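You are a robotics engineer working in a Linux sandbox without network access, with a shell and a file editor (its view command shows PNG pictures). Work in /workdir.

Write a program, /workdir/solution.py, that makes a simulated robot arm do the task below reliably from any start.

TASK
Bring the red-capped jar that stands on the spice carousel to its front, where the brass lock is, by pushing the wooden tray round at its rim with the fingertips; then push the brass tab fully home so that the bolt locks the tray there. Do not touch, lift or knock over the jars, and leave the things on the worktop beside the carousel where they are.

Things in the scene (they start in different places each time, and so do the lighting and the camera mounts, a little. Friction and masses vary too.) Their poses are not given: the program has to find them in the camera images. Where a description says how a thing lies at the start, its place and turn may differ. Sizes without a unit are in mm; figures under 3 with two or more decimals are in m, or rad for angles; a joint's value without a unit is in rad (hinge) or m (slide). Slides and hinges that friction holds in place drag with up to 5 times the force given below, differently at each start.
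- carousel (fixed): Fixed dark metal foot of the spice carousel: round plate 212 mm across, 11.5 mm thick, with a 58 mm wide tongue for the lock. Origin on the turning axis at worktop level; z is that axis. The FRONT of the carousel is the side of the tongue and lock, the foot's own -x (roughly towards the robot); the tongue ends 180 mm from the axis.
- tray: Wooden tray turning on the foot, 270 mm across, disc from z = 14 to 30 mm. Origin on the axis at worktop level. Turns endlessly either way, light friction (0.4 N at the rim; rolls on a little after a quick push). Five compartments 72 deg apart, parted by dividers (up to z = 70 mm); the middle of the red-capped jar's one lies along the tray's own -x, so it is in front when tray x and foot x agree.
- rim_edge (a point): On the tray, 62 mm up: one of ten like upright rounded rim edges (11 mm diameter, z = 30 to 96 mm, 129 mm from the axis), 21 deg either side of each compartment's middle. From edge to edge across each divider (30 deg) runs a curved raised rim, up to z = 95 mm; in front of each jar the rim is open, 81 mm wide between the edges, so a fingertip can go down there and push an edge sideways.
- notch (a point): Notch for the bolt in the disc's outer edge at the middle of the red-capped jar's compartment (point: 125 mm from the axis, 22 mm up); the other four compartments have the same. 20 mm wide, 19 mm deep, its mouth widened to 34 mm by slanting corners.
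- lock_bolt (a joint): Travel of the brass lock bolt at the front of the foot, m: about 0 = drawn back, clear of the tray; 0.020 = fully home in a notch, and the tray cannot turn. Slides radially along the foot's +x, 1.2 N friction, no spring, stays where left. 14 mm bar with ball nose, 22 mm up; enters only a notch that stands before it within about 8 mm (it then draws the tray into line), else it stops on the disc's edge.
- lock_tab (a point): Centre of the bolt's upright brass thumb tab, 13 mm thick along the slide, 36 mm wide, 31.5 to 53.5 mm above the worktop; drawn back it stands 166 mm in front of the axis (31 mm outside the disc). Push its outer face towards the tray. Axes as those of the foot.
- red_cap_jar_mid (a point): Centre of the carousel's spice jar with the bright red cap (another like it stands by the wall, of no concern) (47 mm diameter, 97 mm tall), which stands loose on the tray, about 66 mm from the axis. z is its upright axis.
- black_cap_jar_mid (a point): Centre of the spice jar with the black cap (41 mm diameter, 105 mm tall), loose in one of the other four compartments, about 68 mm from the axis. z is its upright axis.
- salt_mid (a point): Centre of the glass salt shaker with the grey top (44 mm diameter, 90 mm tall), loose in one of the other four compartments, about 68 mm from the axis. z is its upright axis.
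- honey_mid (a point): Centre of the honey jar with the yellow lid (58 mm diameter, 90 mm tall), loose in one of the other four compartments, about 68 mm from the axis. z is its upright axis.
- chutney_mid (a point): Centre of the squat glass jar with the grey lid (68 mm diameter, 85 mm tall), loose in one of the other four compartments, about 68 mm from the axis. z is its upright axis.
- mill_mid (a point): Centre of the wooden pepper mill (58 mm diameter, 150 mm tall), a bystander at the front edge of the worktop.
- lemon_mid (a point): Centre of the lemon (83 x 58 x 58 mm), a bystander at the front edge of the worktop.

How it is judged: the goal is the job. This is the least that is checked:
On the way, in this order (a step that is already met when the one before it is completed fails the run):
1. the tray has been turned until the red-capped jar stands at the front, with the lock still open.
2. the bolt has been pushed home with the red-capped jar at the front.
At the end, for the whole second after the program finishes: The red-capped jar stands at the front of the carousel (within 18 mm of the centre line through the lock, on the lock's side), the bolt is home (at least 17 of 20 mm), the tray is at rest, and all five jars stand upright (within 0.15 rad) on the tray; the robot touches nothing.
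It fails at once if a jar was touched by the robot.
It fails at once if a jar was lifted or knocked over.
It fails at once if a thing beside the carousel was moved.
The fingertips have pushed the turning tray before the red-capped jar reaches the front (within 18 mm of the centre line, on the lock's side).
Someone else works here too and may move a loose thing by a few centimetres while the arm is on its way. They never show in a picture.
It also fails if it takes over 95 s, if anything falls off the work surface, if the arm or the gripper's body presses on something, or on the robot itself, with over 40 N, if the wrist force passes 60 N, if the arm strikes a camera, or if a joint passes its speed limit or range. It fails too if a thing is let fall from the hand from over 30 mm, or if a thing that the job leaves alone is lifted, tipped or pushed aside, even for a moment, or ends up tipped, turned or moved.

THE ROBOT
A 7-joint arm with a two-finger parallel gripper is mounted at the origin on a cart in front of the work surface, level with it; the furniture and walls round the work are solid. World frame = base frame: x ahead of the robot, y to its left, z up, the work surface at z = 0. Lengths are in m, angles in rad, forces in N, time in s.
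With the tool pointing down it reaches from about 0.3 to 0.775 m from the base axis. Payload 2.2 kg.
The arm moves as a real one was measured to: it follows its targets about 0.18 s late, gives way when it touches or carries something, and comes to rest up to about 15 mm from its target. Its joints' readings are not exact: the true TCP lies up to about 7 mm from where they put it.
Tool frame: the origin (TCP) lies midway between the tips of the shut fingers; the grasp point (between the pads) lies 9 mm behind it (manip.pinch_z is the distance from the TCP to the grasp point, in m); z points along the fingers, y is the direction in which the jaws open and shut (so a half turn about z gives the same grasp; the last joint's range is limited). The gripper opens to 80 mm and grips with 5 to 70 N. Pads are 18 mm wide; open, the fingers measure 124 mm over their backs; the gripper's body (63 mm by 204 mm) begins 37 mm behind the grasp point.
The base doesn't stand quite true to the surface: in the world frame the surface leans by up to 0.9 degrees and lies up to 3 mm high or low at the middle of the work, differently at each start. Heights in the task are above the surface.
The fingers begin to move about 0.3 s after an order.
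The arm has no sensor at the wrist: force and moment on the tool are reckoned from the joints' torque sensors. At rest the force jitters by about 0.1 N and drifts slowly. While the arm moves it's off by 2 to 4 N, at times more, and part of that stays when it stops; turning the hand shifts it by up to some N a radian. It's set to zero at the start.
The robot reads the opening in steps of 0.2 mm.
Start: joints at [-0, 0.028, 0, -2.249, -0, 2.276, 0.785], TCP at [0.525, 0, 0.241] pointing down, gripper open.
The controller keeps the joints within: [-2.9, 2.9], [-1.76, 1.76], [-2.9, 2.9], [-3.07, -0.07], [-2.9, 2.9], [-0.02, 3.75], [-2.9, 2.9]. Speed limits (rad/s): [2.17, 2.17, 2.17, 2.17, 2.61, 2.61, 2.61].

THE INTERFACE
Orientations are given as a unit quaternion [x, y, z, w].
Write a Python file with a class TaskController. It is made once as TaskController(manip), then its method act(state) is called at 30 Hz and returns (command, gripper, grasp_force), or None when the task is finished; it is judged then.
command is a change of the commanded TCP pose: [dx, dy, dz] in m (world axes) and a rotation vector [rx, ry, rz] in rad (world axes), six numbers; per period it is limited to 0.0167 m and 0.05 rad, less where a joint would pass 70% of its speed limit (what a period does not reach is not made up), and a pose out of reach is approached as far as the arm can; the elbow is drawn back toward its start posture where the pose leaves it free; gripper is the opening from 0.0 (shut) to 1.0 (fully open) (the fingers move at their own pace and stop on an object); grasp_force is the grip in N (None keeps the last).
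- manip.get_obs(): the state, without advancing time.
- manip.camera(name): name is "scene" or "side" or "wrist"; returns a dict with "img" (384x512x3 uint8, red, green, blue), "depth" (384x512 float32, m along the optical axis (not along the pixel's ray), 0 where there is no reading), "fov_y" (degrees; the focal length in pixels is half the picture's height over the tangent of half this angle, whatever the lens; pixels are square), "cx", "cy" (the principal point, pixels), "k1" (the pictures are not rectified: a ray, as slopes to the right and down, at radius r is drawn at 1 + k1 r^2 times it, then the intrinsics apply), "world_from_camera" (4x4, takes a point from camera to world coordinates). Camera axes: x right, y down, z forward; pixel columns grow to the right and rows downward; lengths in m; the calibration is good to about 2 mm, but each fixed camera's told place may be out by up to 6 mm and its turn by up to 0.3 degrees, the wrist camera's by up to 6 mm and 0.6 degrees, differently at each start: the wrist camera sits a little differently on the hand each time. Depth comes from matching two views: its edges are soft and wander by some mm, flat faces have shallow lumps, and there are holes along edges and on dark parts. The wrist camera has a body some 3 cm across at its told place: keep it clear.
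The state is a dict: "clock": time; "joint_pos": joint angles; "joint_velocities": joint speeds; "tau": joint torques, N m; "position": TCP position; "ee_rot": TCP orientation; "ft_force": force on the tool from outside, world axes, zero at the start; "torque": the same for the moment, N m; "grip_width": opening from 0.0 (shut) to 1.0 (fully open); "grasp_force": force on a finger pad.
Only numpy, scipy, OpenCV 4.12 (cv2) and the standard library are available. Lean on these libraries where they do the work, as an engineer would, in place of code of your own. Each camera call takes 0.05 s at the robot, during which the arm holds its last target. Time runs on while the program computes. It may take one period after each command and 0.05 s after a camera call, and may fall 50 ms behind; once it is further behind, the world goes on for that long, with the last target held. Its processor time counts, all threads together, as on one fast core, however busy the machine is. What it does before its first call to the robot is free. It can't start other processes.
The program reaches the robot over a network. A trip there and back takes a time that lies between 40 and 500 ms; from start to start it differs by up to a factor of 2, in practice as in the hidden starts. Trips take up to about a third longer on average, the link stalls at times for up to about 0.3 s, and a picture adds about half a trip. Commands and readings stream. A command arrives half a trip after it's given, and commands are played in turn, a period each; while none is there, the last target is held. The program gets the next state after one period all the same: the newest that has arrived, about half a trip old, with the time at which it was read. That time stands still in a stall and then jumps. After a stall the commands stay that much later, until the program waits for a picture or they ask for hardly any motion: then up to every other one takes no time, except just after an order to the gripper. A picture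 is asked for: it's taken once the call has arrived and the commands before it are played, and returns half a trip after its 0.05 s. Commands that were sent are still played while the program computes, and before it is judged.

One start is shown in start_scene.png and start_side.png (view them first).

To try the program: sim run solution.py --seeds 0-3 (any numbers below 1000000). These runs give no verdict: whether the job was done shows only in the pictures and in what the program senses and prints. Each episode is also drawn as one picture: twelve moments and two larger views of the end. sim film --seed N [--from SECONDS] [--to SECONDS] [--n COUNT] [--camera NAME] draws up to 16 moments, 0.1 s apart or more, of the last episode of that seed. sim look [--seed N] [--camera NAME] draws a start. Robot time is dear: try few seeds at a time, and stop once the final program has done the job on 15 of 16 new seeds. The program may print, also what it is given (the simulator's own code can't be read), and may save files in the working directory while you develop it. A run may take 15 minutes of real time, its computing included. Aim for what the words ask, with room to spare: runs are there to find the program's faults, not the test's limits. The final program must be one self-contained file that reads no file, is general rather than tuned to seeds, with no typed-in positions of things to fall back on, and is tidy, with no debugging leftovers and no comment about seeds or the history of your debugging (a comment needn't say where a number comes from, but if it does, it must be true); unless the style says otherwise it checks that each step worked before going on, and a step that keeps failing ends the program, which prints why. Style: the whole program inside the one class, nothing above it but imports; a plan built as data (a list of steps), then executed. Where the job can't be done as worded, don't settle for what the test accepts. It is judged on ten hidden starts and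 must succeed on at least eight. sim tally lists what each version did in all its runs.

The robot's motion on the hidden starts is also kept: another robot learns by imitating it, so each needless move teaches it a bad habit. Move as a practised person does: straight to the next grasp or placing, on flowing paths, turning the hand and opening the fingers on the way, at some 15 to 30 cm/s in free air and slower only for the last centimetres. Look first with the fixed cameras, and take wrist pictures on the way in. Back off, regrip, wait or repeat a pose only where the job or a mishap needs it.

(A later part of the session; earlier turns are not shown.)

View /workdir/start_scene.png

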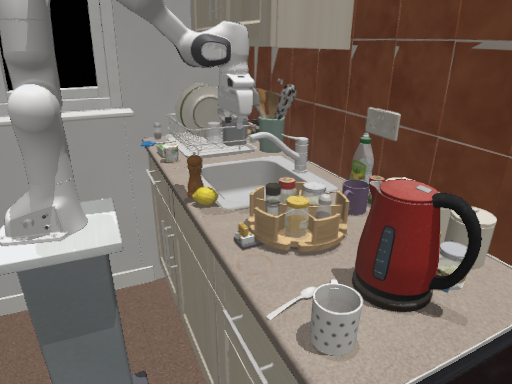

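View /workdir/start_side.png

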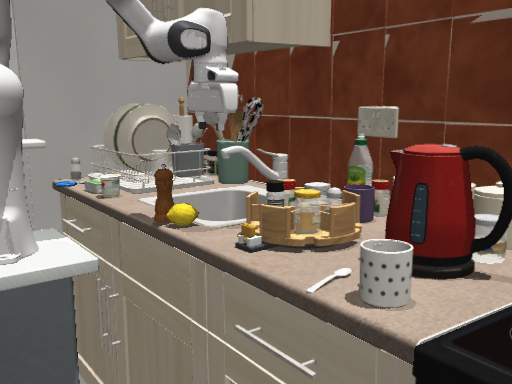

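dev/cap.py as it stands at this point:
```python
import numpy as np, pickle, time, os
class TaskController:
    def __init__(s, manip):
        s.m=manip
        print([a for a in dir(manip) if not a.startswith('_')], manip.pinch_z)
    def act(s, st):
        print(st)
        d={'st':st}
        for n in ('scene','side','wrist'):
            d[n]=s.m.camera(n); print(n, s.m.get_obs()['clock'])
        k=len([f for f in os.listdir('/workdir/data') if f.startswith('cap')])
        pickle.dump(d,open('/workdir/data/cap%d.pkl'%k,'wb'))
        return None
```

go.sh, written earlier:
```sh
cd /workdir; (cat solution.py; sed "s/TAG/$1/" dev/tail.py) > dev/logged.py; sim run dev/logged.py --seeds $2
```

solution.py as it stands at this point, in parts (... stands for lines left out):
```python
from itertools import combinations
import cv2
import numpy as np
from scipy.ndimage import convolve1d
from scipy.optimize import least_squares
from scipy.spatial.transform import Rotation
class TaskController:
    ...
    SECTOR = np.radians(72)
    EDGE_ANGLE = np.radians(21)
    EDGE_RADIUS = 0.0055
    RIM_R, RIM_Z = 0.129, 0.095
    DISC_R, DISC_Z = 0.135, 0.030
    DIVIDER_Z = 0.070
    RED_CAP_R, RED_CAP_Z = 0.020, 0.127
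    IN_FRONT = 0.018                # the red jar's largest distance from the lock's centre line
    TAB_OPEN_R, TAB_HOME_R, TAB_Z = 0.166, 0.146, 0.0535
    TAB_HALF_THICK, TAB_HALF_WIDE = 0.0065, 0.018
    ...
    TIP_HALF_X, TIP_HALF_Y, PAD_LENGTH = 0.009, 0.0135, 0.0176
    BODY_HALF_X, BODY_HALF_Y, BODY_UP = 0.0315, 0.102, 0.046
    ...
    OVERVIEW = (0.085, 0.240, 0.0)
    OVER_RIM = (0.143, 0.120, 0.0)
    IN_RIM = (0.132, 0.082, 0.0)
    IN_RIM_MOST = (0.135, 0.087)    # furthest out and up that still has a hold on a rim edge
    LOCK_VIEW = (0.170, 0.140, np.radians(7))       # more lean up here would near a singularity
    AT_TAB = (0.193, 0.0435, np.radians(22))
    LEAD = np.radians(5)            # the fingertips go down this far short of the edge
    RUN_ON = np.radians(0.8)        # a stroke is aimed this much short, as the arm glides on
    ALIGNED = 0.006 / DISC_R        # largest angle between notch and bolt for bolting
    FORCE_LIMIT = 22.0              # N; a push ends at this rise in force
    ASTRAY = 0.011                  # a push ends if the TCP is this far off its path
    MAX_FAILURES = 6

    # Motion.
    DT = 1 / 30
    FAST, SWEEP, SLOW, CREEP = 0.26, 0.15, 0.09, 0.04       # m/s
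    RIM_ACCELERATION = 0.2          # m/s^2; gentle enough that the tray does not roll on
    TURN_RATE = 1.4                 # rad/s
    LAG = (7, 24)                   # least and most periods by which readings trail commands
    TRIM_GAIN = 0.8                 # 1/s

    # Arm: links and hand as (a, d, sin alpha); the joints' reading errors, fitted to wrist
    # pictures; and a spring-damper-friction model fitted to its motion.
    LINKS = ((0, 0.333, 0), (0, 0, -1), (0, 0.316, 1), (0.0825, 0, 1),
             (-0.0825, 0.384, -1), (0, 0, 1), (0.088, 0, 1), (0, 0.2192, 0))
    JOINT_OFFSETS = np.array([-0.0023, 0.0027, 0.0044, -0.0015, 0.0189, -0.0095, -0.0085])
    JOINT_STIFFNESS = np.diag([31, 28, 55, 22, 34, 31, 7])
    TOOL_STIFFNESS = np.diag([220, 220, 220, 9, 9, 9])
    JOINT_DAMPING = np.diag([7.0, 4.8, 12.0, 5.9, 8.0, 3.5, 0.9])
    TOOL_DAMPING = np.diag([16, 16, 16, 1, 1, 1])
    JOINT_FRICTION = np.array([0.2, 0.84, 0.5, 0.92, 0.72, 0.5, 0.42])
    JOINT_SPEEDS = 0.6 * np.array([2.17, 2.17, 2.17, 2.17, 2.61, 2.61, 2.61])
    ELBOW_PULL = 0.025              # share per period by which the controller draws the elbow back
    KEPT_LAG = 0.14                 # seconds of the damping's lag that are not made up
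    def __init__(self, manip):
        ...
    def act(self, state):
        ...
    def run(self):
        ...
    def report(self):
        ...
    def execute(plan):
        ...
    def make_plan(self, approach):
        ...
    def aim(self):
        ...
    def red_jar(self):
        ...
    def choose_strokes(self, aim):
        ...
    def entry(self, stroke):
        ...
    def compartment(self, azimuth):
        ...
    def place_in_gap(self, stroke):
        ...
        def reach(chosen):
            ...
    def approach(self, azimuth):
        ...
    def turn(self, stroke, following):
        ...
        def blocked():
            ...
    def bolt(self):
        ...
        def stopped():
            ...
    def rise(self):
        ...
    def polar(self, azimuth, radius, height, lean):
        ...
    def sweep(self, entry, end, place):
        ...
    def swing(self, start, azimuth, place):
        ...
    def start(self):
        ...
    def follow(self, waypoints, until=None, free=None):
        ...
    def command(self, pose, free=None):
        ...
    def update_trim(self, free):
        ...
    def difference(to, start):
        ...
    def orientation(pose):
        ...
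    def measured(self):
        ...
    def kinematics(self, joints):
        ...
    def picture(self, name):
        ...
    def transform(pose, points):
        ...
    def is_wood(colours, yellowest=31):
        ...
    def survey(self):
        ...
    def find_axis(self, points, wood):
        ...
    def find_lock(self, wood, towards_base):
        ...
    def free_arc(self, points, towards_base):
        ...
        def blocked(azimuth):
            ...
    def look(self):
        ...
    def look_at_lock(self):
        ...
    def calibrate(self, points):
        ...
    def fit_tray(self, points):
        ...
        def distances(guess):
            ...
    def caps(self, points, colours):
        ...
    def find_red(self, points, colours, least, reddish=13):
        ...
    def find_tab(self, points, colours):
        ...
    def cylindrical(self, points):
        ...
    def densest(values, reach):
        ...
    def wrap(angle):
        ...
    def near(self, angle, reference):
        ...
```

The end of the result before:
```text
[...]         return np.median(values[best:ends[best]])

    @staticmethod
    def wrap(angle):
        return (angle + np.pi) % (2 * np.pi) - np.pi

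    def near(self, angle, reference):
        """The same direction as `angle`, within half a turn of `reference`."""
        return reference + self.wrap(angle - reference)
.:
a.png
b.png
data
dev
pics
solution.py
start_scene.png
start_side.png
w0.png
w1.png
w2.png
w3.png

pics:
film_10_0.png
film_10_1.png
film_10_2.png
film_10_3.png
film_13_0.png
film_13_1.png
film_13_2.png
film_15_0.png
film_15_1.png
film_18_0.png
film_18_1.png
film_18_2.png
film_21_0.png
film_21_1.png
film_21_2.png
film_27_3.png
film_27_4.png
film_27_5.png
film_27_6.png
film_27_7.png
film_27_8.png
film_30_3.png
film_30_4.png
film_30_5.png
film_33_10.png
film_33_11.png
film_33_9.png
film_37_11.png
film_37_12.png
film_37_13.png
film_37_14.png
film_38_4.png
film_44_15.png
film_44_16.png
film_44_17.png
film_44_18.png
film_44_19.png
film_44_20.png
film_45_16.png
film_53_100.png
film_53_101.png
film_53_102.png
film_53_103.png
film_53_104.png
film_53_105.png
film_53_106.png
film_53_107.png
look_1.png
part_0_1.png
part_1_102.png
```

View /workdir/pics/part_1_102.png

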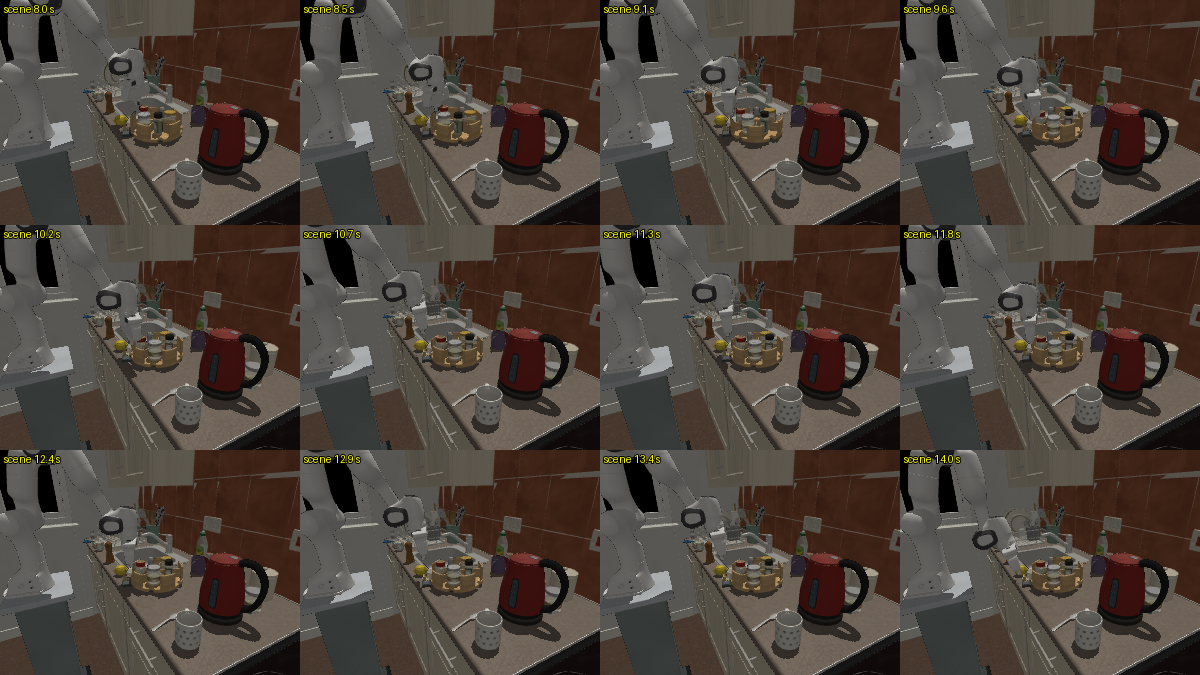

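```bash
cd /workdir && sed -n 285,432p solution.py; cat dev/go.sh; cat dev/tq.py
```

```bash
cd /workdir && bash dev/go.sh H 102; ls -t data | head -3
```

```text
            return f"the tray stopped {np.degrees(miss):.1f} degrees from its goal"

    def bolt(self):
        """Push the tab until it stops, withdraw, and see that the bolt is home."""
        radius, height, outward_lean = self.AT_TAB
        inward = -np.array([np.cos(self.front), np.sin(self.front), 0])
        # Only the lean's share along the slide takes the wrist camera away from the red jar.
        tab = self.polar(self.front, self.TAB_HOME_R, 0, 0)[:2]
        lean = outward_lean / max(inward[:2] @ tab / np.linalg.norm(tab), 0.88)
        home = self.TAB_HOME_R + self.TAB_HALF_THICK + self.TIP_HALF_X * np.cos(outward_lean)
        idle = self.state["ft_force"]

        def stopped():
            if self.pose[2] > self.centre[2] + height + 0.001:
                return False
            tool, jacobian = self.measured()
            speed = jacobian[:3] @ self.state["joint_velocities"] @ inward
            return ((self.cylindrical(tool[:3, 3])[0] < home + 0.004 and speed < 0.015)
                    or (idle - self.state["ft_force"]) @ inward > self.FORCE_LIMIT
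                    or np.linalg.norm(self.error) > self.ASTRAY)

        # The arm gives way, so its target has to go well past home.
        view = (self.polar(self.front, *self.LOCK_VIEW), 0.6 * self.FAST)
        yield from self.follow([view,
                                (self.polar(self.front, radius, height + 0.03, 0.7 * lean), 0.6 * self.FAST),
                                (self.polar(self.front, radius, height, lean), self.SLOW),
                                (self.polar(self.front, home - 0.035, height, lean), self.CREEP)],
                               until=stopped, free=inward)
        yield from self.follow([(self.polar(self.front, home + 0.014, height + 0.004, lean), self.SWEEP),
                                (self.polar(self.front, radius - 0.005, height + 0.03, 0.8 * lean), self.SWEEP),
                                view], free=inward)
        yield from self.look_at_lock()
        if self.tab_r > self.TAB_HOME_R + 0.0025:
            return f"the bolt is {1000 * (self.tab_r - self.TAB_HOME_R):.0f} mm short of home"

    def rise(self):
        """Go straight up out of the fixed cameras' way, if the hand is down at the carousel."""
        if self.pose[2] < self.OVERVIEW[1] - 0.02:
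            yield from self.follow([(np.r_[self.pose[:2], self.OVERVIEW[1], self.pose[3], 0], self.SWEEP)])

    # ---------------------------------------------------------------- motion

    def polar(self, azimuth, radius, height, lean):
        x, y, z = self.centre + [radius * np.cos(azimuth), radius * np.sin(azimuth), height]
        return np.array([x, y, z, azimuth - np.pi, lean])

    def sweep(self, entry, end, place):
        """Waypoints along the rim, slow at the first touch of the edge and at the end."""
        azimuths = np.linspace(entry, end, 60)[1:]
        pushed = self.RIM_R * np.maximum(np.abs(azimuths - entry) - self.LEAD, 0)
        left = self.RIM_R * np.abs(end - azimuths)
        squares = np.minimum(0.07 ** 2 + 4 * self.RIM_ACCELERATION * pushed,
                             self.CREEP ** 2 + 2 * self.RIM_ACCELERATION * left)
        return [(self.polar(azimuth, *place), speed)
                for azimuth, speed in zip(azimuths, np.minimum(np.sqrt(squares), self.SWEEP))]

    def swing(self, start, azimuth, place):
        """Waypoints in free air round the axis, from the pose `start` to `place` at `azimuth`."""
        radius, _, height = self.cylindrical(start[:3])
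        begin = [start[3] + np.pi, radius, height, start[4]]
        return [(self.polar(*p), self.FAST) for p in np.linspace(begin, [azimuth, *place], 20)[1:]]

    def start(self):
        """Take over the arm at rest, and note where the wrist camera is told to sit on the hand."""
        self.posture = self.state["joint_pos"]
        self.joints = self.posture                  # the controller's joint targets, as modelled
        position = self.kinematics(self.posture + self.JOINT_OFFSETS)[0][:3, 3]
        self.pose = np.r_[position, 0, 0]           # the pose that the TCP is meant to have
        self.trail = [position] * self.LAG[1]       # its latest positions, oldest first
        self.error = np.zeros(3)                    # how far the TCP is off that trail
        self.trim = np.zeros(3)                     # the integral of that error
        self.drag = np.zeros(7)                     # the way each joint last moved, -1 to 1
        self.clock = self.state["clock"]
        tool = self.kinematics(self.posture)[0]
        self.mount = np.linalg.inv(tool) @ self.manip.camera("wrist")["world_from_camera"]

    def follow(self, waypoints, until=None, free=None):
        """Move through (pose, speed) waypoints, rounding off corners and changes of speed.

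        Returns True if `until` cut the move short.
        """
        poses = np.array([self.pose] + [pose for pose, _ in waypoints])
        moves = np.diff(poses, axis=0)
        moves[:, 3] -= np.diff(np.arctan2(poses[:, 1], poses[:, 0]))     # the last joint's share
        spans = np.maximum(np.linalg.norm(moves[:, :3], axis=1) / [speed for _, speed in waypoints],
                           np.linalg.norm(moves[:, 3:], axis=1) / self.TURN_RATE)
        times = np.r_[0, np.cumsum(spans + 1e-6)]
        window = np.hanning(13)[1:-1]
        ticks = self.DT * np.arange(-4, np.ceil(times[-1] / self.DT) + 6)
        track = np.column_stack([np.interp(ticks, times, column) for column in poses.T])
        for pose in convolve1d(track, window / window.sum(), axis=0, mode="nearest"):
            if until and until():
                return True
            yield self.command(pose, free)
        return False

    def command(self, pose, free=None):
        """The command towards `pose`, offset against joint friction and the remaining error.

        No error is made up along the direction `free`.
        """
        rotation = self.orientation(pose)
        tool, jacobian = self.kinematics(self.joints)
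        # Damped so that near a singularity the hand's turn gives way, and not its position.
        weights = np.array([1, 1, 1, 0.025, 0.025, 0.025])
        weighted = weights[:, None] * jacobian
        inverse = weighted.T @ np.linalg.inv(weighted @ weighted.T + 0.01 ** 2 * np.eye(6)) * weights

        twist = np.r_[pose[:3] - self.pose[:3], (rotation * self.orientation(self.pose).inv()).as_rotvec()]
        rates = inverse @ twist / self.DT
        self.drag = np.clip(self.drag + 0.5 * np.tanh(rates / 0.05), -1, 1)
        stiffness = self.JOINT_STIFFNESS + jacobian.T @ self.TOOL_STIFFNESS @ jacobian
        damping = self.JOINT_DAMPING + jacobian.T @ self.TOOL_DAMPING @ jacobian
        torques = self.JOINT_FRICTION * self.drag + damping @ rates
        ahead = jacobian @ (np.linalg.solve(stiffness, torques) - self.KEPT_LAG * rates - self.JOINT_OFFSETS)
        self.update_trim(free)
        self.pose, self.trail = pose, self.trail[1:] + [pose[:3]]

        target = np.eye(4)
        target[:3, :3] = (Rotation.from_rotvec(ahead[3:]) * rotation).as_matrix()
        target[:3, 3] = pose[:3] + ahead[:3] + self.trim
        step = inverse @ self.difference(target, tool)
        null_space = np.eye(7) - np.linalg.pinv(jacobian) @ jacobian
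        step += self.ELBOW_PULL * null_space @ (self.posture - self.joints)
        self.joints = self.joints + step / max(1, np.max(np.abs(step) / self.JOINT_SPEEDS) / self.DT)
        return self.difference(self.kinematics(self.joints)[0], tool)

    def update_trim(self, free):
        """Integrate the position error, from fresh readings only.

        The link's delay varies, so the error is taken from the nearest point of the trail.
        """
        if self.state["clock"] <= self.clock:
            return
        self.clock = self.state["clock"]
        due = np.array(self.trail[:1 - self.LAG[0]])
        errors = np.linspace(due[:-1], due[1:], 8).reshape(-1, 3) - self.measured()[0][:3, 3]
        self.error = errors[np.argmin(np.linalg.norm(errors, axis=1))]
        if free is not None:
            self.error = self.error - (self.error @ free) * free
        self.trim = np.clip(self.trim + self.TRIM_GAIN * self.DT * self.error, -0.015, 0.015)

    @staticmethod
    def difference(to, start):
        """The move from one 4x4 pose to another, as a shift and a rotation vector."""
        return np.r_[to[:3, 3] - start[:3, 3], Rotation.from_matrix(to[:3, :3] @ start[:3, :3].T).as_rotvec()]

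    @staticmethod
cd /workdir; (cat solution.py; sed "s/TAG/$1/" dev/tail.py) > dev/logged.py; sim run dev/logged.py --seeds $2
import sys
from u import *
d=pickle.load(open(sys.argv[1],'rb'));a,b,st=map(int,sys.argv[2:5])
def pol(p,c): 
    x,y,z=p-c;return '%6.1f %6.1f %6.1f'%(np.degrees(np.arctan2(y,x))%360,np.hypot(x,y)*1e3,z*1e3)
for i in range(a,min(b,len(d['log'])),st):
    l=d['log'][i];s=l['st'];print(i,'ref',pol(l['pose'][:3],l['c']),'act',pol(l['pos'],l['c']),s['joint_pos'].round(2),(l['trim']*1e3).round(1),s['ft_force'].round(0))
```

```text
seed 102: ran (18.22 s)
  peaks (forces smoothed over 0.04 s; joint_speed as a share of its limit): {'wrist_N': 17.36, 'joint_speed': 0.55}
  printed:
    0.0 survey [ 548.8 -247.6   -6.8] red 0.2 front 162.5 tab None
     arc [ 72. 246.] shun {np.int64(2)}
     strokes [(1, 80, 57), (1, 8, 0)]
     shift [ 0.6 -0.3 -6.1]
    2.0 look 102/127 96/115 93/136 - - [ 555.1 -249.4   -1.8] red 359.5 front 162.5 tab None
         tab True 164.6 front 161.4 miss -161.9 jar [0.0781 0.0163] aim [-1.4  1.2]
         gap 1 [0.132 0.082 0.   ]
    7.7 look 104/127 - - - - [ 555.9 -249.3   -1.8] red 106.6 front 161.4 tab 164.6
         gap 0 [0.132 0.087 0.   ]
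    10.7 look 104/127 - - - - [ 556.6 -246.2   -2.2] red 164.0 front 161.4 tab 164.6
         tab True 165.9 front 161.4 miss 2.6 jar [0.0819 0.0142] aim [-0.6  1.9]
    Failed: the tray stopped 3.3 degrees from its goal.
     strokes [(-1, 156, 0)]
         gap 0 [0.132 0.087 0.   ]
    13.0 look 104/127 - - - - [ 556.8 -246.    -2.1] red 159.4 front 161.4 tab 165.9
         tab True 165.9 front 161.4 miss -1.9 jar [0.0821 0.0143] aim [-0.7  1.9]
    16.7 look 104/127 - - - - [ 556.7 -245.9   -2.1] red 160.6 front 161.4 tab 165.9
         tab True 146.3 front 161.3 miss -0.7 jar [0.0823 0.0143] aim [-0.7  1.9]
    Done: the red-capped jar is 13.4 mm from the centre line, and the bolt is 19.7 mm in.
    H_1338_4511
seed 102 drawn, picture: /workdir/pics/film_54_102.png
1 run
H_1338_4511.pkl
G_1360_4660.pkl
F_1390_4453.pkl
```

```bash
cd /workdir && cat > dev/rot.py <<'E'
import sys,pickle,numpy as np
sys.path.insert(0,'/workdir')
from solution import TaskController as T
from scipy.spatial.transform import Rotation as R
d=pickle.load(open(sys.argv[1],'rb'));a,b,st=map(int,sys.argv[2:5])
L=d['log']
print(L[0].keys(),len(L))
t=T.__new__(T)
for i in range(a,min(b,len(L)),st):
    l=L[i];s=l['st'];p=L[max(i-9,0)]['pose']
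    M=t.kinematics(s['joint_pos']+T.JOINT_OFFSETS)[0]
    e=(T.orientation(p).inv()*R.from_matrix(M[:3,:3])).as_rotvec()
    c=l['c'];x,y,z=M[:3,3]-c
    print(i,'%6.1f %6.1f %6.1f'%(np.degrees(np.arctan2(y,x))%360,np.hypot(x,y)*1e3,z*1e3),'lean %.0f'%np.degrees(p[4]),'rot err(tool)',np.degrees(e).round(1),s['joint_pos'].round(2), l.get('joints',np.zeros(1)).round(2))
E
python dev/rot.py data/H_1338_4511.pkl 0 600 8
```

View /workdir/pics/film_54_102.png

```text
dict_keys(['st', 'pose', 'p', 'q', 'joints', 'trim', 'drag', 'c', 'err', 'pos']) 454
0   96.0  252.2  245.9 lean 0 rot err(tool) [ 0.8 -0.7  0.1] [-0.    0.03  0.   -2.25  0.    2.28  0.79] [ 0.    0.02  0.   -2.25 -0.01  2.29  0.8 ]
8   96.0  252.2  245.9 lean 0 rot err(tool) [ 0.8 -0.7  0.6] [-0.    0.03  0.   -2.25  0.    2.28  0.79] [-0.01  0.06 -0.02 -2.21  0.02  2.29  0.96]
16   95.2  237.9  245.0 lean 0 rot err(tool) [ 0.7 -0.5  1.5] [-0.01  0.04 -0.02 -2.24  0.    2.28  0.95] [-0.04  0.1  -0.07 -2.17  0.03  2.28  1.32]
24   93.3  191.6  242.6 lean 0 rot err(tool) [ 0.6 -0.5 -2.6] [-0.04  0.08 -0.07 -2.19  0.01  2.28  1.24] [-0.06  0.15 -0.13 -2.1   0.04  2.27  1.69]
32   89.8  147.8  240.6 lean 0 rot err(tool) [ 0.8 -0.4 -5.5] [-0.07  0.13 -0.11 -2.14  0.02  2.28  1.55] [-0.06  0.21 -0.2  -2.03  0.07  2.25  2.05]
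40   83.9  106.3  238.8 lean 0 rot err(tool) [ 0.9 -0.4 -8.3] [-0.1   0.18 -0.16 -2.07  0.03  2.28  1.87] [-0.05  0.23 -0.24 -2.    0.06  2.25  2.23]
48   83.1   84.4  232.7 lean 0 rot err(tool) [ 0.7 -0.1 -7.5] [-0.12  0.21 -0.18 -2.03  0.03  2.27  2.09] [-0.05  0.24 -0.25 -2.    0.06  2.25  2.24]
56   82.2   86.6  232.2 lean 0 rot err(tool) [ 0.6 -0.1 -7. ] [-0.12  0.22 -0.17 -2.03  0.03  2.26  2.1 ] [-0.02  0.29 -0.24 -2.05  0.1   2.35  2.26]
64   80.1  107.3  200.6 lean 0 rot err(tool) [ 0.1 -0.2 -7.2] [-0.12  0.27 -0.13 -2.04  0.03  2.32  2.14] [ 0.02  0.41 -0.22 -2.06  0.14  2.48  2.29]
72   79.2  136.4  132.2 lean 0 rot err(tool) [-0.3 -0.1 -7.5] [-0.11  0.39 -0.09 -2.06  0.04  2.45  2.19] [ 0.02  0.48 -0.22 -2.03  0.17  2.52  2.21]
80   79.4  138.7   95.7 lean 0 rot err(tool) [-0.4  0.1 -7.8] [-0.11  0.46 -0.08 -2.06  0.04  2.52  2.19] [ 0.04  0.47 -0.24 -2.11  0.17  2.58  2.15]
88   81.8  131.0   83.1 lean 0 rot err(tool) [-0.5  0.3 -8.3] [-0.13  0.48 -0.08 -2.07  0.03  2.56  2.14] [ 0.04  0.39 -0.24 -2.23  0.13  2.63  1.96]
96   90.9  131.0   82.3 lean 0 rot err(tool) [-0.4  0.8 -7.4] [-0.15  0.43 -0.06 -2.16 -0.01  2.6   1.98] [-0.01  0.31 -0.22 -2.36  0.09  2.69  1.66]
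104  107.4  130.8   82.9 lean 0 rot err(tool) [-0.8  0.8 -6.5] [-0.22  0.36 -0.02 -2.28 -0.05  2.65  1.71] [-0.08  0.25 -0.21 -2.45  0.04  2.73  1.34]
112  125.4  130.0   82.9 lean 0 rot err(tool) [-1.3  0.6 -5.7] [-0.3   0.3   0.01 -2.39 -0.09  2.69  1.4 ] [-0.18  0.23 -0.19 -2.5   0.02  2.75  0.98]
120  138.9  130.6   83.7 lean 0 rot err(tool) [-1.6  0.3 -1.8] [-0.37  0.26  0.03 -2.44 -0.1   2.72  1.13] [-0.28  0.24 -0.17 -2.49  0.    2.75  0.62]
128  155.0  130.2   83.2 lean 0 rot err(tool) [-1.8 -0.2 -1.1] [-0.46  0.25  0.04 -2.47 -0.12  2.73  0.79] [-0.39  0.3  -0.13 -2.42  0.    2.73  0.3 ]
136  171.5  132.6   82.9 lean 0 rot err(tool) [-1.9 -0.7 -1.9] [-0.55  0.26  0.05 -2.46 -0.14  2.73  0.45] [-0.45  0.32 -0.1  -2.38  0.01  2.72  0.11]
144  183.0  133.0   81.7 lean 0 rot err(tool) [-1.7 -0.5 -4.2] [-0.62  0.29  0.07 -2.42 -0.14  2.73  0.2 ] [-0.48  0.32 -0.09 -2.37  0.02  2.71  0.05]
152  188.3  133.9   80.7 lean 0 rot err(tool) [-1.6 -0.5 -7.1] [-0.66  0.3   0.08 -2.4  -0.14  2.72  0.08] [-0.46  0.22 -0.1  -2.45  0.02  2.68  0.11]
160  187.8  135.1   82.4 lean 0 rot err(tool) [-1.  -0.7 -8. ] [-0.66  0.3   0.08 -2.4  -0.13  2.71  0.06] [-0.42  0.13 -0.12 -2.5   0.06  2.64  0.24]
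168  184.8  139.4  108.7 lean 0 rot err(tool) [ -0.1   0.1 -10.5] [-0.66  0.21  0.09 -2.43 -0.06  2.66  0.08] [-0.33  0.1  -0.12 -2.54  0.08  2.67  0.59]
176  169.7  139.6  122.6 lean 0 rot err(tool) [  1.3   0.7 -13.6] [-0.61  0.14  0.11 -2.49  0.    2.65  0.32] [-0.24  0.14 -0.12 -2.5   0.08  2.67  0.96]
184  163.1  140.6  121.6 lean 0 rot err(tool) [  1.5   0.3 -24.7] [-0.58  0.13  0.11 -2.5   0.    2.65  0.44] [-0.14  0.2  -0.14 -2.42  0.09  2.63  1.33]
192  138.9  144.9  118.5 lean 0 rot err(tool) [  1.6  -0.6 -18.1] [-0.46  0.14  0.12 -2.5   0.01  2.65  0.98] [-0.05  0.26 -0.17 -2.32  0.1   2.58  1.66]
200  124.2  144.6  118.1 lean 0 rot err(tool) [  1.6  -1.  -19. ] [-0.38  0.19  0.1  -2.43  0.01  2.64  1.31] [-0.02  0.27 -0.2  -2.31  0.08  2.57  1.73]
208  110.3  147.2  119.1 lean 0 rot err(tool) [ 0.5 -1.1 -6.9] [-0.28  0.24  0.05 -2.34 -0.01  2.59  1.64] [-0.03  0.25 -0.2  -2.36  0.06  2.62  1.64]
216  112.2  143.0  116.5 lean 0 rot err(tool) [-0.3 -0.3 -7.4] [-0.28  0.25  0.04 -2.34 -0.04  2.59  1.61] [-0.05  0.33 -0.19 -2.31  0.12  2.65  1.57]
224  113.9  137.1   97.8 lean 0 rot err(tool) [-0.2 -0.3 -7.7] [-0.28  0.29  0.04 -2.34 -0.04  2.64  1.58] [-0.06  0.27 -0.21 -2.41  0.08  2.7   1.46]
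232  119.6  133.8   87.3 lean 0 rot err(tool) [-0.5 -0.  -8.6] [-0.3   0.3   0.03 -2.37 -0.06  2.67  1.46] [-0.12  0.23 -0.2  -2.47  0.03  2.73  1.19]
240  132.7  131.5   87.5 lean 0 rot err(tool) [-1.2  0.2 -7. ] [-0.35  0.27  0.03 -2.42 -0.09  2.7   1.22] [-0.21  0.21 -0.19 -2.5   0.01  2.74  0.84]
248  151.8  130.5   87.4 lean 0 rot err(tool) [-1.6 -0.2 -6.6] [-0.44  0.24  0.03 -2.46 -0.11  2.71  0.87] [-0.3   0.25 -0.17 -2.47  0.02  2.73  0.54]
256  165.9  132.7   87.6 lean 0 rot err(tool) [-1.5 -0.5 -6.3] [-0.51  0.24  0.04 -2.46 -0.11  2.72  0.57] [-0.36  0.28 -0.14 -2.43  0.03  2.72  0.37]
264  173.3  133.1   87.4 lean 0 rot err(tool) [-1.3 -0.5 -6.8] [-0.56  0.25  0.05 -2.45 -0.11  2.72  0.4 ] [-0.36  0.26 -0.14 -2.44  0.04  2.72  0.35]
272  174.5  133.2   87.3 lean 0 rot err(tool) [-1.2 -0.5 -7.6] [-0.57  0.25  0.06 -2.45 -0.11  2.72  0.36] [-0.33  0.11 -0.16 -2.54  0.02  2.68  0.46]
280  171.3  140.6  105.7 lean 0 rot err(tool) [-0.4  0.1 -7.1] [-0.57  0.18  0.06 -2.49 -0.06  2.7   0.37] [-0.3  -0.04 -0.16 -2.71  0.03  2.81  0.64]
288  161.6  168.0  142.5 lean 6 rot err(tool) [ 0.7  0.5 -7.1] [-0.55 -0.02  0.09 -2.67  0.02  2.79  0.49] [-0.29 -0.03 -0.17 -2.7  -0.01  2.81  0.68]
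296  161.5  169.1  141.5 lean 7 rot err(tool) [ 0.7 -0.1 -6.6] [-0.55 -0.02  0.09 -2.68  0.02  2.79  0.52] [-0.26  0.15 -0.16 -2.49  0.06  2.67  0.74]
304  159.0  152.7  132.8 lean 2 rot err(tool) [ 0.6  1.7 -7.5] [-0.53  0.06  0.09 -2.59 -0.    2.72  0.6 ] [-0.25  0.24 -0.15 -2.46  0.07  2.71  0.74]
312  154.8  136.5  104.1 lean 0 rot err(tool) [ 0.9  0.2 -7.2] [-0.51  0.18  0.09 -2.49 -0.02  2.69  0.67] [-0.23  0.27 -0.15 -2.45  0.11  2.74  0.82]
320  153.7  133.7   85.1 lean 0 rot err(tool) [ 1.  -0.4 -8.4] [-0.49  0.24  0.08 -2.48 -0.02  2.72  0.72] [-0.2   0.27 -0.17 -2.45  0.1   2.73  0.89]
328  148.6  132.8   83.0 lean 0 rot err(tool) [ 0.8 -0.4 -7.7] [-0.45  0.25  0.06 -2.47 -0.02  2.73  0.82] [-0.19  0.18 -0.19 -2.52  0.05  2.7   0.86]
336  148.1  132.5   83.4 lean 0 rot err(tool) [ 0.7 -0.3 -6.5] [-0.44  0.25  0.06 -2.47 -0.02  2.73  0.83] [-0.21  0.01 -0.22 -2.65 -0.04  2.74  0.77]
344  151.2  138.8  103.0 lean 3 rot err(tool) [ 0.1 -2.4 -3.9] [-0.44  0.18  0.05 -2.5  -0.04  2.7   0.78] [-0.23 -0.04 -0.24 -2.71 -0.05  2.82  0.65]
352  162.5  171.1  141.5 lean 7 rot err(tool) [-0.4 -0.2 -8.1] [-0.47 -0.02  0.01 -2.68 -0.04  2.8   0.54] [-0.23 -0.02 -0.24 -2.71 -0.03  2.84  0.64]
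360  162.4  172.2  138.1 lean 7 rot err(tool) [-0.4  0.1 -8.2] [-0.47 -0.02  0.01 -2.7  -0.04  2.82  0.53] [-0.22  0.08 -0.22 -2.78  0.04  3.07  0.61]
368  162.5  181.1  107.5 lean 11 rot err(tool) [-0.9 -0.3 -8.6] [-0.45  0.06 -0.03 -2.76 -0.11  3.03  0.58] [-0.29  0.23 -0.13 -2.82  0.06  3.35  0.66]
376  161.7  192.2   69.4 lean 16 rot err(tool) [-1.3 -1.  -7. ] [-0.26  0.21 -0.23 -2.81 -0.2   3.3   0.71] [-0.39  0.37 -0.06 -2.8  -0.04  3.56  0.73]
384  160.8  190.4   46.7 lean 21 rot err(tool) [-0.5 -1.2 -7. ] [-0.24  0.34 -0.24 -2.81 -0.2   3.52  0.73] [-0.4   0.4  -0.07 -2.77 -0.07  3.56  0.75]
392  161.2  185.0   39.5 lean 22 rot err(tool) [-0.4 -1.1 -6.8] [-0.26  0.38 -0.22 -2.79 -0.2   3.55  0.73] [-0.39  0.4  -0.07 -2.74 -0.08  3.53  0.76]
400  161.2  179.5   39.8 lean 22 rot err(tool) [-0.1 -1.2 -6.5] [-0.29  0.38 -0.2  -2.77 -0.2   3.54  0.73] [-0.39  0.41 -0.07 -2.71 -0.09  3.51  0.77]
408  161.2  171.0   40.1 lean 22 rot err(tool) [ 0.1 -1.6 -6.4] [-0.32  0.38 -0.17 -2.75 -0.2   3.51  0.73] [-0.39  0.41 -0.07 -2.68 -0.1   3.48  0.78]
416  161.1  163.5   39.8 lean 22 rot err(tool) [ 0.2 -2.  -6.2] [-0.34  0.39 -0.15 -2.72 -0.2   3.48  0.73] [-0.39  0.41 -0.07 -2.66 -0.11  3.47  0.79]
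424  161.1  163.3   39.9 lean 22 rot err(tool) [ 0.3 -2.1 -5.6] [-0.35  0.39 -0.13 -2.72 -0.19  3.48  0.73] [-0.39  0.31 -0.1  -2.8  -0.13  3.52  0.74]
432  160.9  165.3   45.6 lean 22 rot err(tool) [ 0.5 -1.1 -7.2] [-0.36  0.37 -0.13 -2.74 -0.19  3.49  0.7 ] [-0.39  0.15 -0.11 -2.85 -0.16  3.33  0.74]
440  161.5  182.2   63.4 lean 18 rot err(tool) [-0.1  0.7 -8.3] [-0.37  0.26 -0.13 -2.8  -0.19  3.4   0.66] [-0.38  0.02 -0.08 -2.75 -0.1   2.99  0.73]
448  161.3  178.2  103.9 lean 12 rot err(tool) [-1.2  0.7 -7.7] [-0.42  0.08 -0.06 -2.76 -0.16  3.08  0.65] [-0.35 -0.04 -0.11 -2.68 -0.01  2.77  0.64]
```

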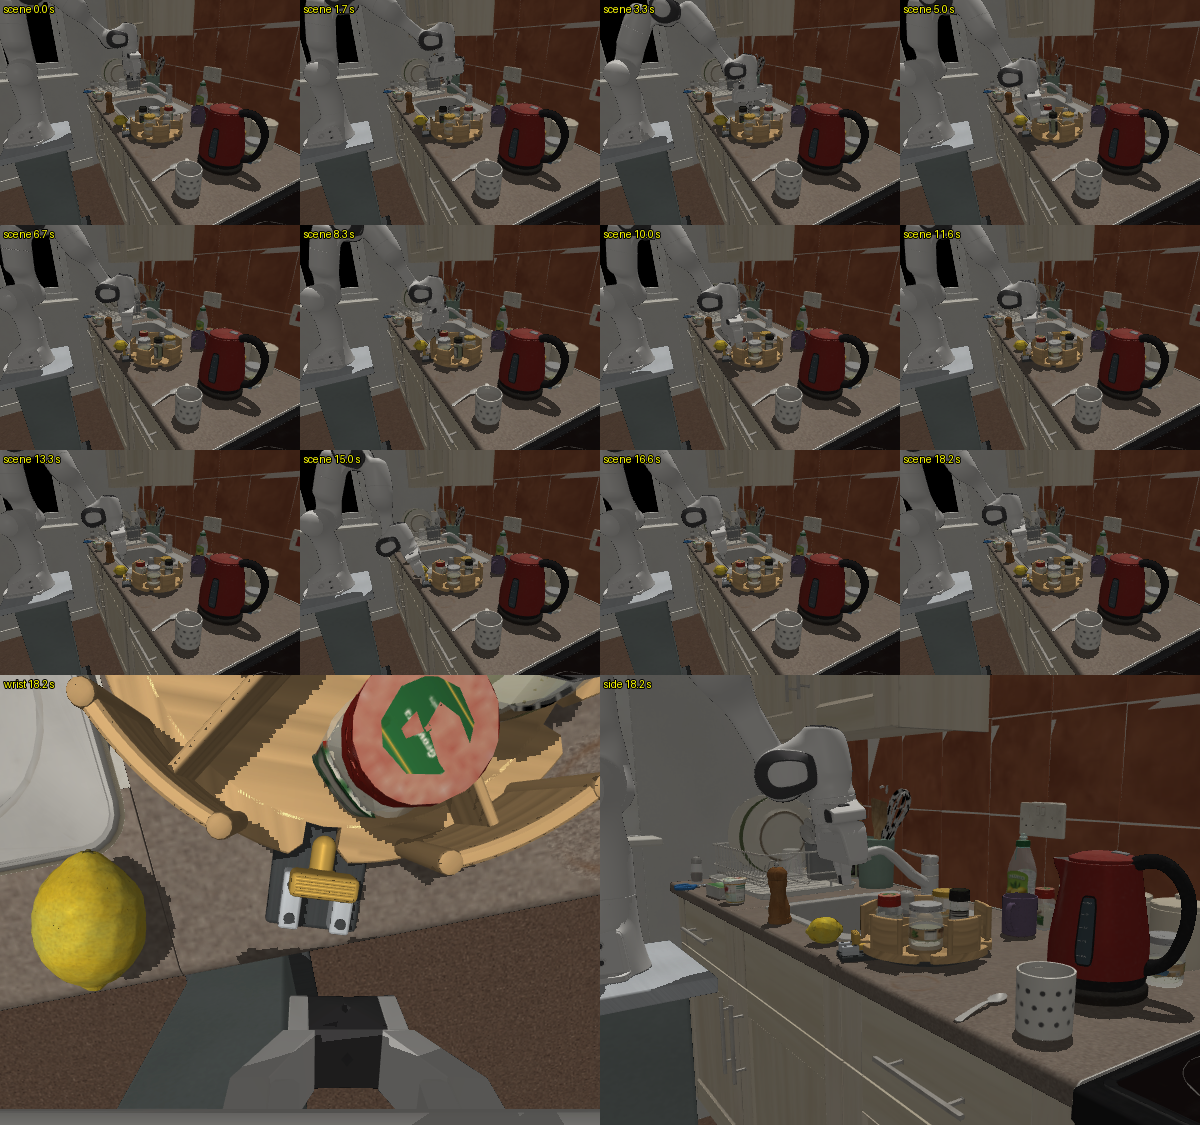

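```bash
cd /workdir && cp solution.py dev/before_cap.py && python - <<'E'
s=open('solution.py').read()
s=s.replace("""    TURN_RATE = 1.4                 # rad/s
""","""    TURN_RATE = 1.4                 # rad/s, of the hand and of the last joint
    MOST_SHIFT, MOST_TURN = 0.016, 0.049        # per period; just within what the controller takes
""")
s=s.replace("""        moves[:, 3] -= np.diff(np.arctan2(poses[:, 1], poses[:, 0]))     # the last joint's share
""","""        last_joint = moves[:, 3] - np.diff(np.arctan2(poses[:, 1], poses[:, 0]))
        moves[:, 3] = np.maximum(np.abs(moves[:, 3]), np.abs(last_joint))
""")
s=s.replace("""        self.joints = self.joints + step / max(1, np.max(np.abs(step) / self.JOINT_SPEEDS) / self.DT)
""","""        shift, turn = np.linalg.norm((jacobian @ step).reshape(2, 3), axis=1)
        excess = max(1, shift / self.MOST_SHIFT, turn / self.MOST_TURN,
                     np.max(np.abs(step) / self.JOINT_SPEEDS) / self.DT)
        self.joints = self.joints + step / excess
""")
open('solution.py','w').write(s)
E
diff dev/before_cap.py solution.py
cat > dev/cap.py <<'E'
import sys,pickle,glob,numpy as np
sys.path.insert(0,'/workdir')
from solution import TaskController as T
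t=T.__new__(T)
for f in sorted(glob.glob('/workdir/data/[FGHI]_*.pkl')):
    L=pickle.load(open(f,'rb'))['log']
    K=[t.kinematics(l['joints'])[0] for l in L]
    D=np.array([T.difference(b,a) for a,b in zip(K,K[1:])])
    s=np.linalg.norm(D[:,:3],axis=1);r=np.linalg.norm(D[:,3:],axis=1)
    print(f[-16:],'max shift %.4f turn %.4f'%(s.max(),r.max()),'lost mm %.1f deg %.1f'%(1e3*np.maximum(s-.0167,0).sum(),np.degrees(np.maximum(r-.05,0).sum())), np.flatnonzero(r>.05)[[0,-1]] if (r>.05).any() else '')
E
python dev/cap.py; cat dev/osim.py | head -60
```

```text
56c56,57
<     TURN_RATE = 1.4                 # rad/s
---
>     TURN_RATE = 1.4                 # rad/s, of the hand and of the last joint
>     MOST_SHIFT, MOST_TURN = 0.016, 0.049        # per period; just within what the controller takes
368c369,370
<         moves[:, 3] -= np.diff(np.arctan2(poses[:, 1], poses[:, 0]))     # the last joint's share
---
>         last_joint = moves[:, 3] - np.diff(np.arctan2(poses[:, 1], poses[:, 0]))
>         moves[:, 3] = np.maximum(np.abs(moves[:, 3]), np.abs(last_joint))
409c411,414
<         self.joints = self.joints + step / max(1, np.max(np.abs(step) / self.JOINT_SPEEDS) / self.DT)
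---
>         shift, turn = np.linalg.norm((jacobian @ step).reshape(2, 3), axis=1)
>         excess = max(1, shift / self.MOST_SHIFT, turn / self.MOST_TURN,
>                      np.max(np.abs(step) / self.JOINT_SPEEDS) / self.DT)
>         self.joints = self.joints + step / excess
/F_1187_4225.pkl max shift 0.0096 turn 0.0443 lost mm 0.0 deg 0.0 
/F_1238_4435.pkl max shift 0.0095 turn 0.0365 lost mm 0.0 deg 0.0 
/F_1360_4660.pkl max shift 0.0087 turn 0.0592 lost mm 0.0 deg 9.6 [ 7 27]
/F_1390_4453.pkl max shift 0.0096 turn 0.0439 lost mm 0.0 deg 0.0 
/F_1394_4543.pkl max shift 0.0088 turn 0.0570 lost mm 0.0 deg 9.3 [ 7 32]
/F_1450_4330.pkl max shift 0.0096 turn 0.0437 lost mm 0.0 deg 0.0 
/G_1360_4660.pkl max shift 0.0087 turn 0.0592 lost mm 0.0 deg 9.6 [ 7 27]
/H_1338_4511.pkl max shift 0.0093 turn 0.0561 lost mm 0.0 deg 7.9 [ 8 32]
import sys;sys.path.insert(0,'.')
from kin import *
from solution import TaskController as TC
P=dict(kq=[40,30,50,25,35,30,12],bq=[4.8,4.9,4.2,4.7,3,2.8,.7],f=[.7,.7,.52,1.1,.87,.57,.4],kx=[340,15],bx=[5.7,.8],d=8)
class C(TC):
    JOINT_OFFSETS=np.zeros(7)
    def look_at_lock(s):
        for i in range(8): yield s.command(s.pose)
        s.tab_r=.146
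class M:
    def camera(s,n): return dict(world_from_camera=np.eye(4))
from rep import step
def sim(c,front,red,C=C,kn=.015,full=False):
    E=[]
    s=C(M());q0=np.array([0,.027,0,-2.248,0,2.276,.785]);q=q0.copy();qc=q0.copy();v=np.zeros(7);hist=[q]*P['d'];peak=[];Q=[];ck=[0];lab=['']
    def st(q): p,r,_=fk(q);ck[0]+=1/30;return dict(position=p,ee_rot=r.as_quat(),joint_pos=q,ft_force=np.zeros(3),clock=ck[0],joint_velocities=v*0)
    s.state=st(q);s.centre=np.array(c);s.start();s.front=np.radians(front);s.red=np.radians(red);s.arc=np.radians([72,240]);s.jars=np.zeros((0,3))
    def run():
        S=s.choose_strokes()
        yield from s.follow([(s.polar(s.entry(S[0]),*s.OVERVIEW),s.FAST)])
        s.look=s.look_at_lock
        for a,b in zip(S,S[1:]+[None]): yield from s.turn(a,b)
        lab[0]=len(peak)
        yield from s.bolt()
    for cmd in run():
        qc,sp=step(qc,cmd,q0,1e-4,3,kn);peak.append(sp);J=fk(qc)[2];E.append([np.linalg.norm(s.error)*1e3,np.degrees((fk(q)[1]*s.orientation(s.pose).inv()).magnitude())])
        _,_,j=fk(q);K=j.T@np.diag(np.repeat(P['kx'],3))@j+np.diag(P['kq']);B=j.T@np.diag(np.repeat(P['bx'],3))@j+np.diag(P['bq'])+K/30
        tau=K@(qc-q)
        for _ in range(6):
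            for i in range(7):
                r=tau[i]-B[i]@v+B[i,i]*v[i];v[i]=np.sign(r)*max(abs(r)-P['f'][i],0)/B[i,i]
        q=q+v/30;hist.append(q);s.state=st(hist[-P['d']]);Q.append(np.r_[qc,np.linalg.svd(J)[1][-1]])
    Q=np.array(Q);k=lab[0];peak=np.array(peak)
    if full: return Q,peak,k
    return peak[:k].max(),peak[k:].max(),peak[k:].argmax(),Q[:,7].min(),Q[:,5].max(),np.linalg.norm(fk(qc)[0]-fk(s.joints)[0])*1e3,np.array(E)[k+25:k+55,0].max(),np.array(E)[k+45,1]
CASES=[(c,f,r) for c in((.54,-.24,0),(.55,-.3,0),(.6,-.26,0)) for f,r in((148,230),(155,70),(170,260),(188,110))]
Traceback (most recent call last):
  File "/workdir/dev/cap.py", line 7, in <module>
    K=[t.kinematics(l['joints'])[0] for l in L]
                    ~^^^^^^^^^^
KeyError: 'joints'
```

```bash
cd /workdir && bash dev/go.sh I 102; python dev/rot.py data/$(ls -t data | head -1) 0 600 24 | cut -c1-80
```

```text
seed 102: ran (18.39 s)
  peaks (forces smoothed over 0.04 s; joint_speed as a share of its limit): {'wrist_N': 17.37, 'joint_speed': 0.54}
  printed:
    0.0 survey [ 548.8 -247.6   -6.8] red 0.2 front 162.5 tab None
     arc [ 72. 246.] shun {np.int64(2)}
     strokes [(1, 80, 57), (1, 8, 0)]
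     shift [ 0.6 -0.6 -6.1]
    2.2 look 104/127 96/116 93/136 - - [ 554.7 -249.4   -1.9] red 359.6 front 162.5 tab None
         tab True 163.7 front 161.1 miss -161.5 jar [0.0786 0.0161] aim [-1.3  1.2]
         gap 1 [0.132 0.082 0.   ]
    7.8 look 104/127 - - - - [ 556.  -249.4   -1.9] red 106.8 front 161.1 tab 163.7
         gap 0 [0.1321 0.087  0.    ]
    10.8 look 104/127 - - - - [ 556.6 -246.4   -2.2] red 163.7 front 161.1 tab 163.7
         tab True 165.6 front 161.2 miss 2.5 jar [0.082  0.0143] aim [-0.7  1.9]
    Failed: the tray stopped 3.2 degrees from its goal.
     strokes [(-1, 156, 0)]
         gap 0 [0.132 0.087 0.   ]
    13.2 look 104/127 - - - - [ 556.8 -246.3   -2.2] red 159.8 front 161.2 tab 165.6
         tab True 165.8 front 161.3 miss -1.5 jar [0.0822 0.0144] aim [-0.7  1.8]
    16.9 look 104/127 - - - - [ 556.7 -246.1   -2.1] red 160.6 front 161.3 tab 165.8
         tab True 146.6 front 161.5 miss -0.9 jar [0.0823 0.0144] aim [-0.7  1.8]
    Done: the red-capped jar is 13.1 mm from the centre line, and the bolt is 19.4 mm in.
    I_1338_4511
seed 102 drawn, picture: /workdir/pics/film_55_102.png
1 run
dict_keys(['st', 'pose', 'p', 'q', 'joints', 'trim', 'drag', 'c', 'err', 'pos'])
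0   96.0  252.2  245.9 lean 0 rot err(tool) [ 0.8 -0.7  0.1] [-0.    0.03  0.   
24   93.9  201.7  242.8 lean 0 rot err(tool) [ 0.5 -0.5 -0.1] [-0.04  0.07 -0.06
48   82.3   97.5  238.7 lean 0 rot err(tool) [ 0.8 -0.2 -2.2] [-0.1   0.19 -0.17
72   79.8  116.0  182.2 lean 0 rot err(tool) [-0.  -0.2  0.6] [-0.12  0.3  -0.12
96   83.4  130.5   82.4 lean 0 rot err(tool) [-0.5  0.5 -0.1] [-0.13  0.47 -0.08
120  125.7  130.3   84.0 lean 0 rot err(tool) [-1.2  0.8  6.1] [-0.3   0.29  0.0
144  174.8  132.3   82.6 lean 0 rot err(tool) [-1.9 -0.5  5.4] [-0.58  0.27  0.0
168  187.1  136.3   86.2 lean 0 rot err(tool) [-0.8 -0.6 -0.2] [-0.66  0.28  0.0
192  151.2  143.4  119.6 lean 0 rot err(tool) [  1.6  -0.3 -10.3] [-0.52  0.13  
216  110.3  146.8  119.1 lean 0 rot err(tool) [ 0.2 -0.9  0.6] [-0.28  0.24  0.0
240  121.6  133.3   87.3 lean 0 rot err(tool) [-0.6  0.2 -0.4] [-0.31  0.3   0.0
264  167.7  132.8   87.8 lean 0 rot err(tool) [-1.5 -0.4  1.7] [-0.53  0.24  0.0
288  168.9  145.6  114.8 lean 1 rot err(tool) [0.3 0.4 1. ] [-0.57  0.14  0.07 -
312  156.9  146.9  127.5 lean 1 rot err(tool) [0.8 1.5 0.3] [-0.52  0.09  0.09 -
336  149.1  132.8   82.7 lean 0 rot err(tool) [ 0.8 -0.4  0.1] [-0.46  0.25  0.0
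360  162.2  171.4  142.0 lean 7 rot err(tool) [-0.4 -0.1 -0.3] [-0.47 -0.02  0.0
384  161.0  191.1   63.7 lean 18 rot err(tool) [-1.1 -0.9  0.8] [-0.24  0.24 -0.
408  161.1  177.0   40.3 lean 22 rot err(tool) [-0.2 -1.2  1.3] [-0.3   0.38 -0.
432  160.9  163.2   40.4 lean 22 rot err(tool) [ 0.2 -2.   2.1] [-0.36  0.38 -0.
456  161.3  174.5  115.5 lean 10 rot err(tool) [-1.3  0.9  0.2] [-0.43  0.05 -0.
```

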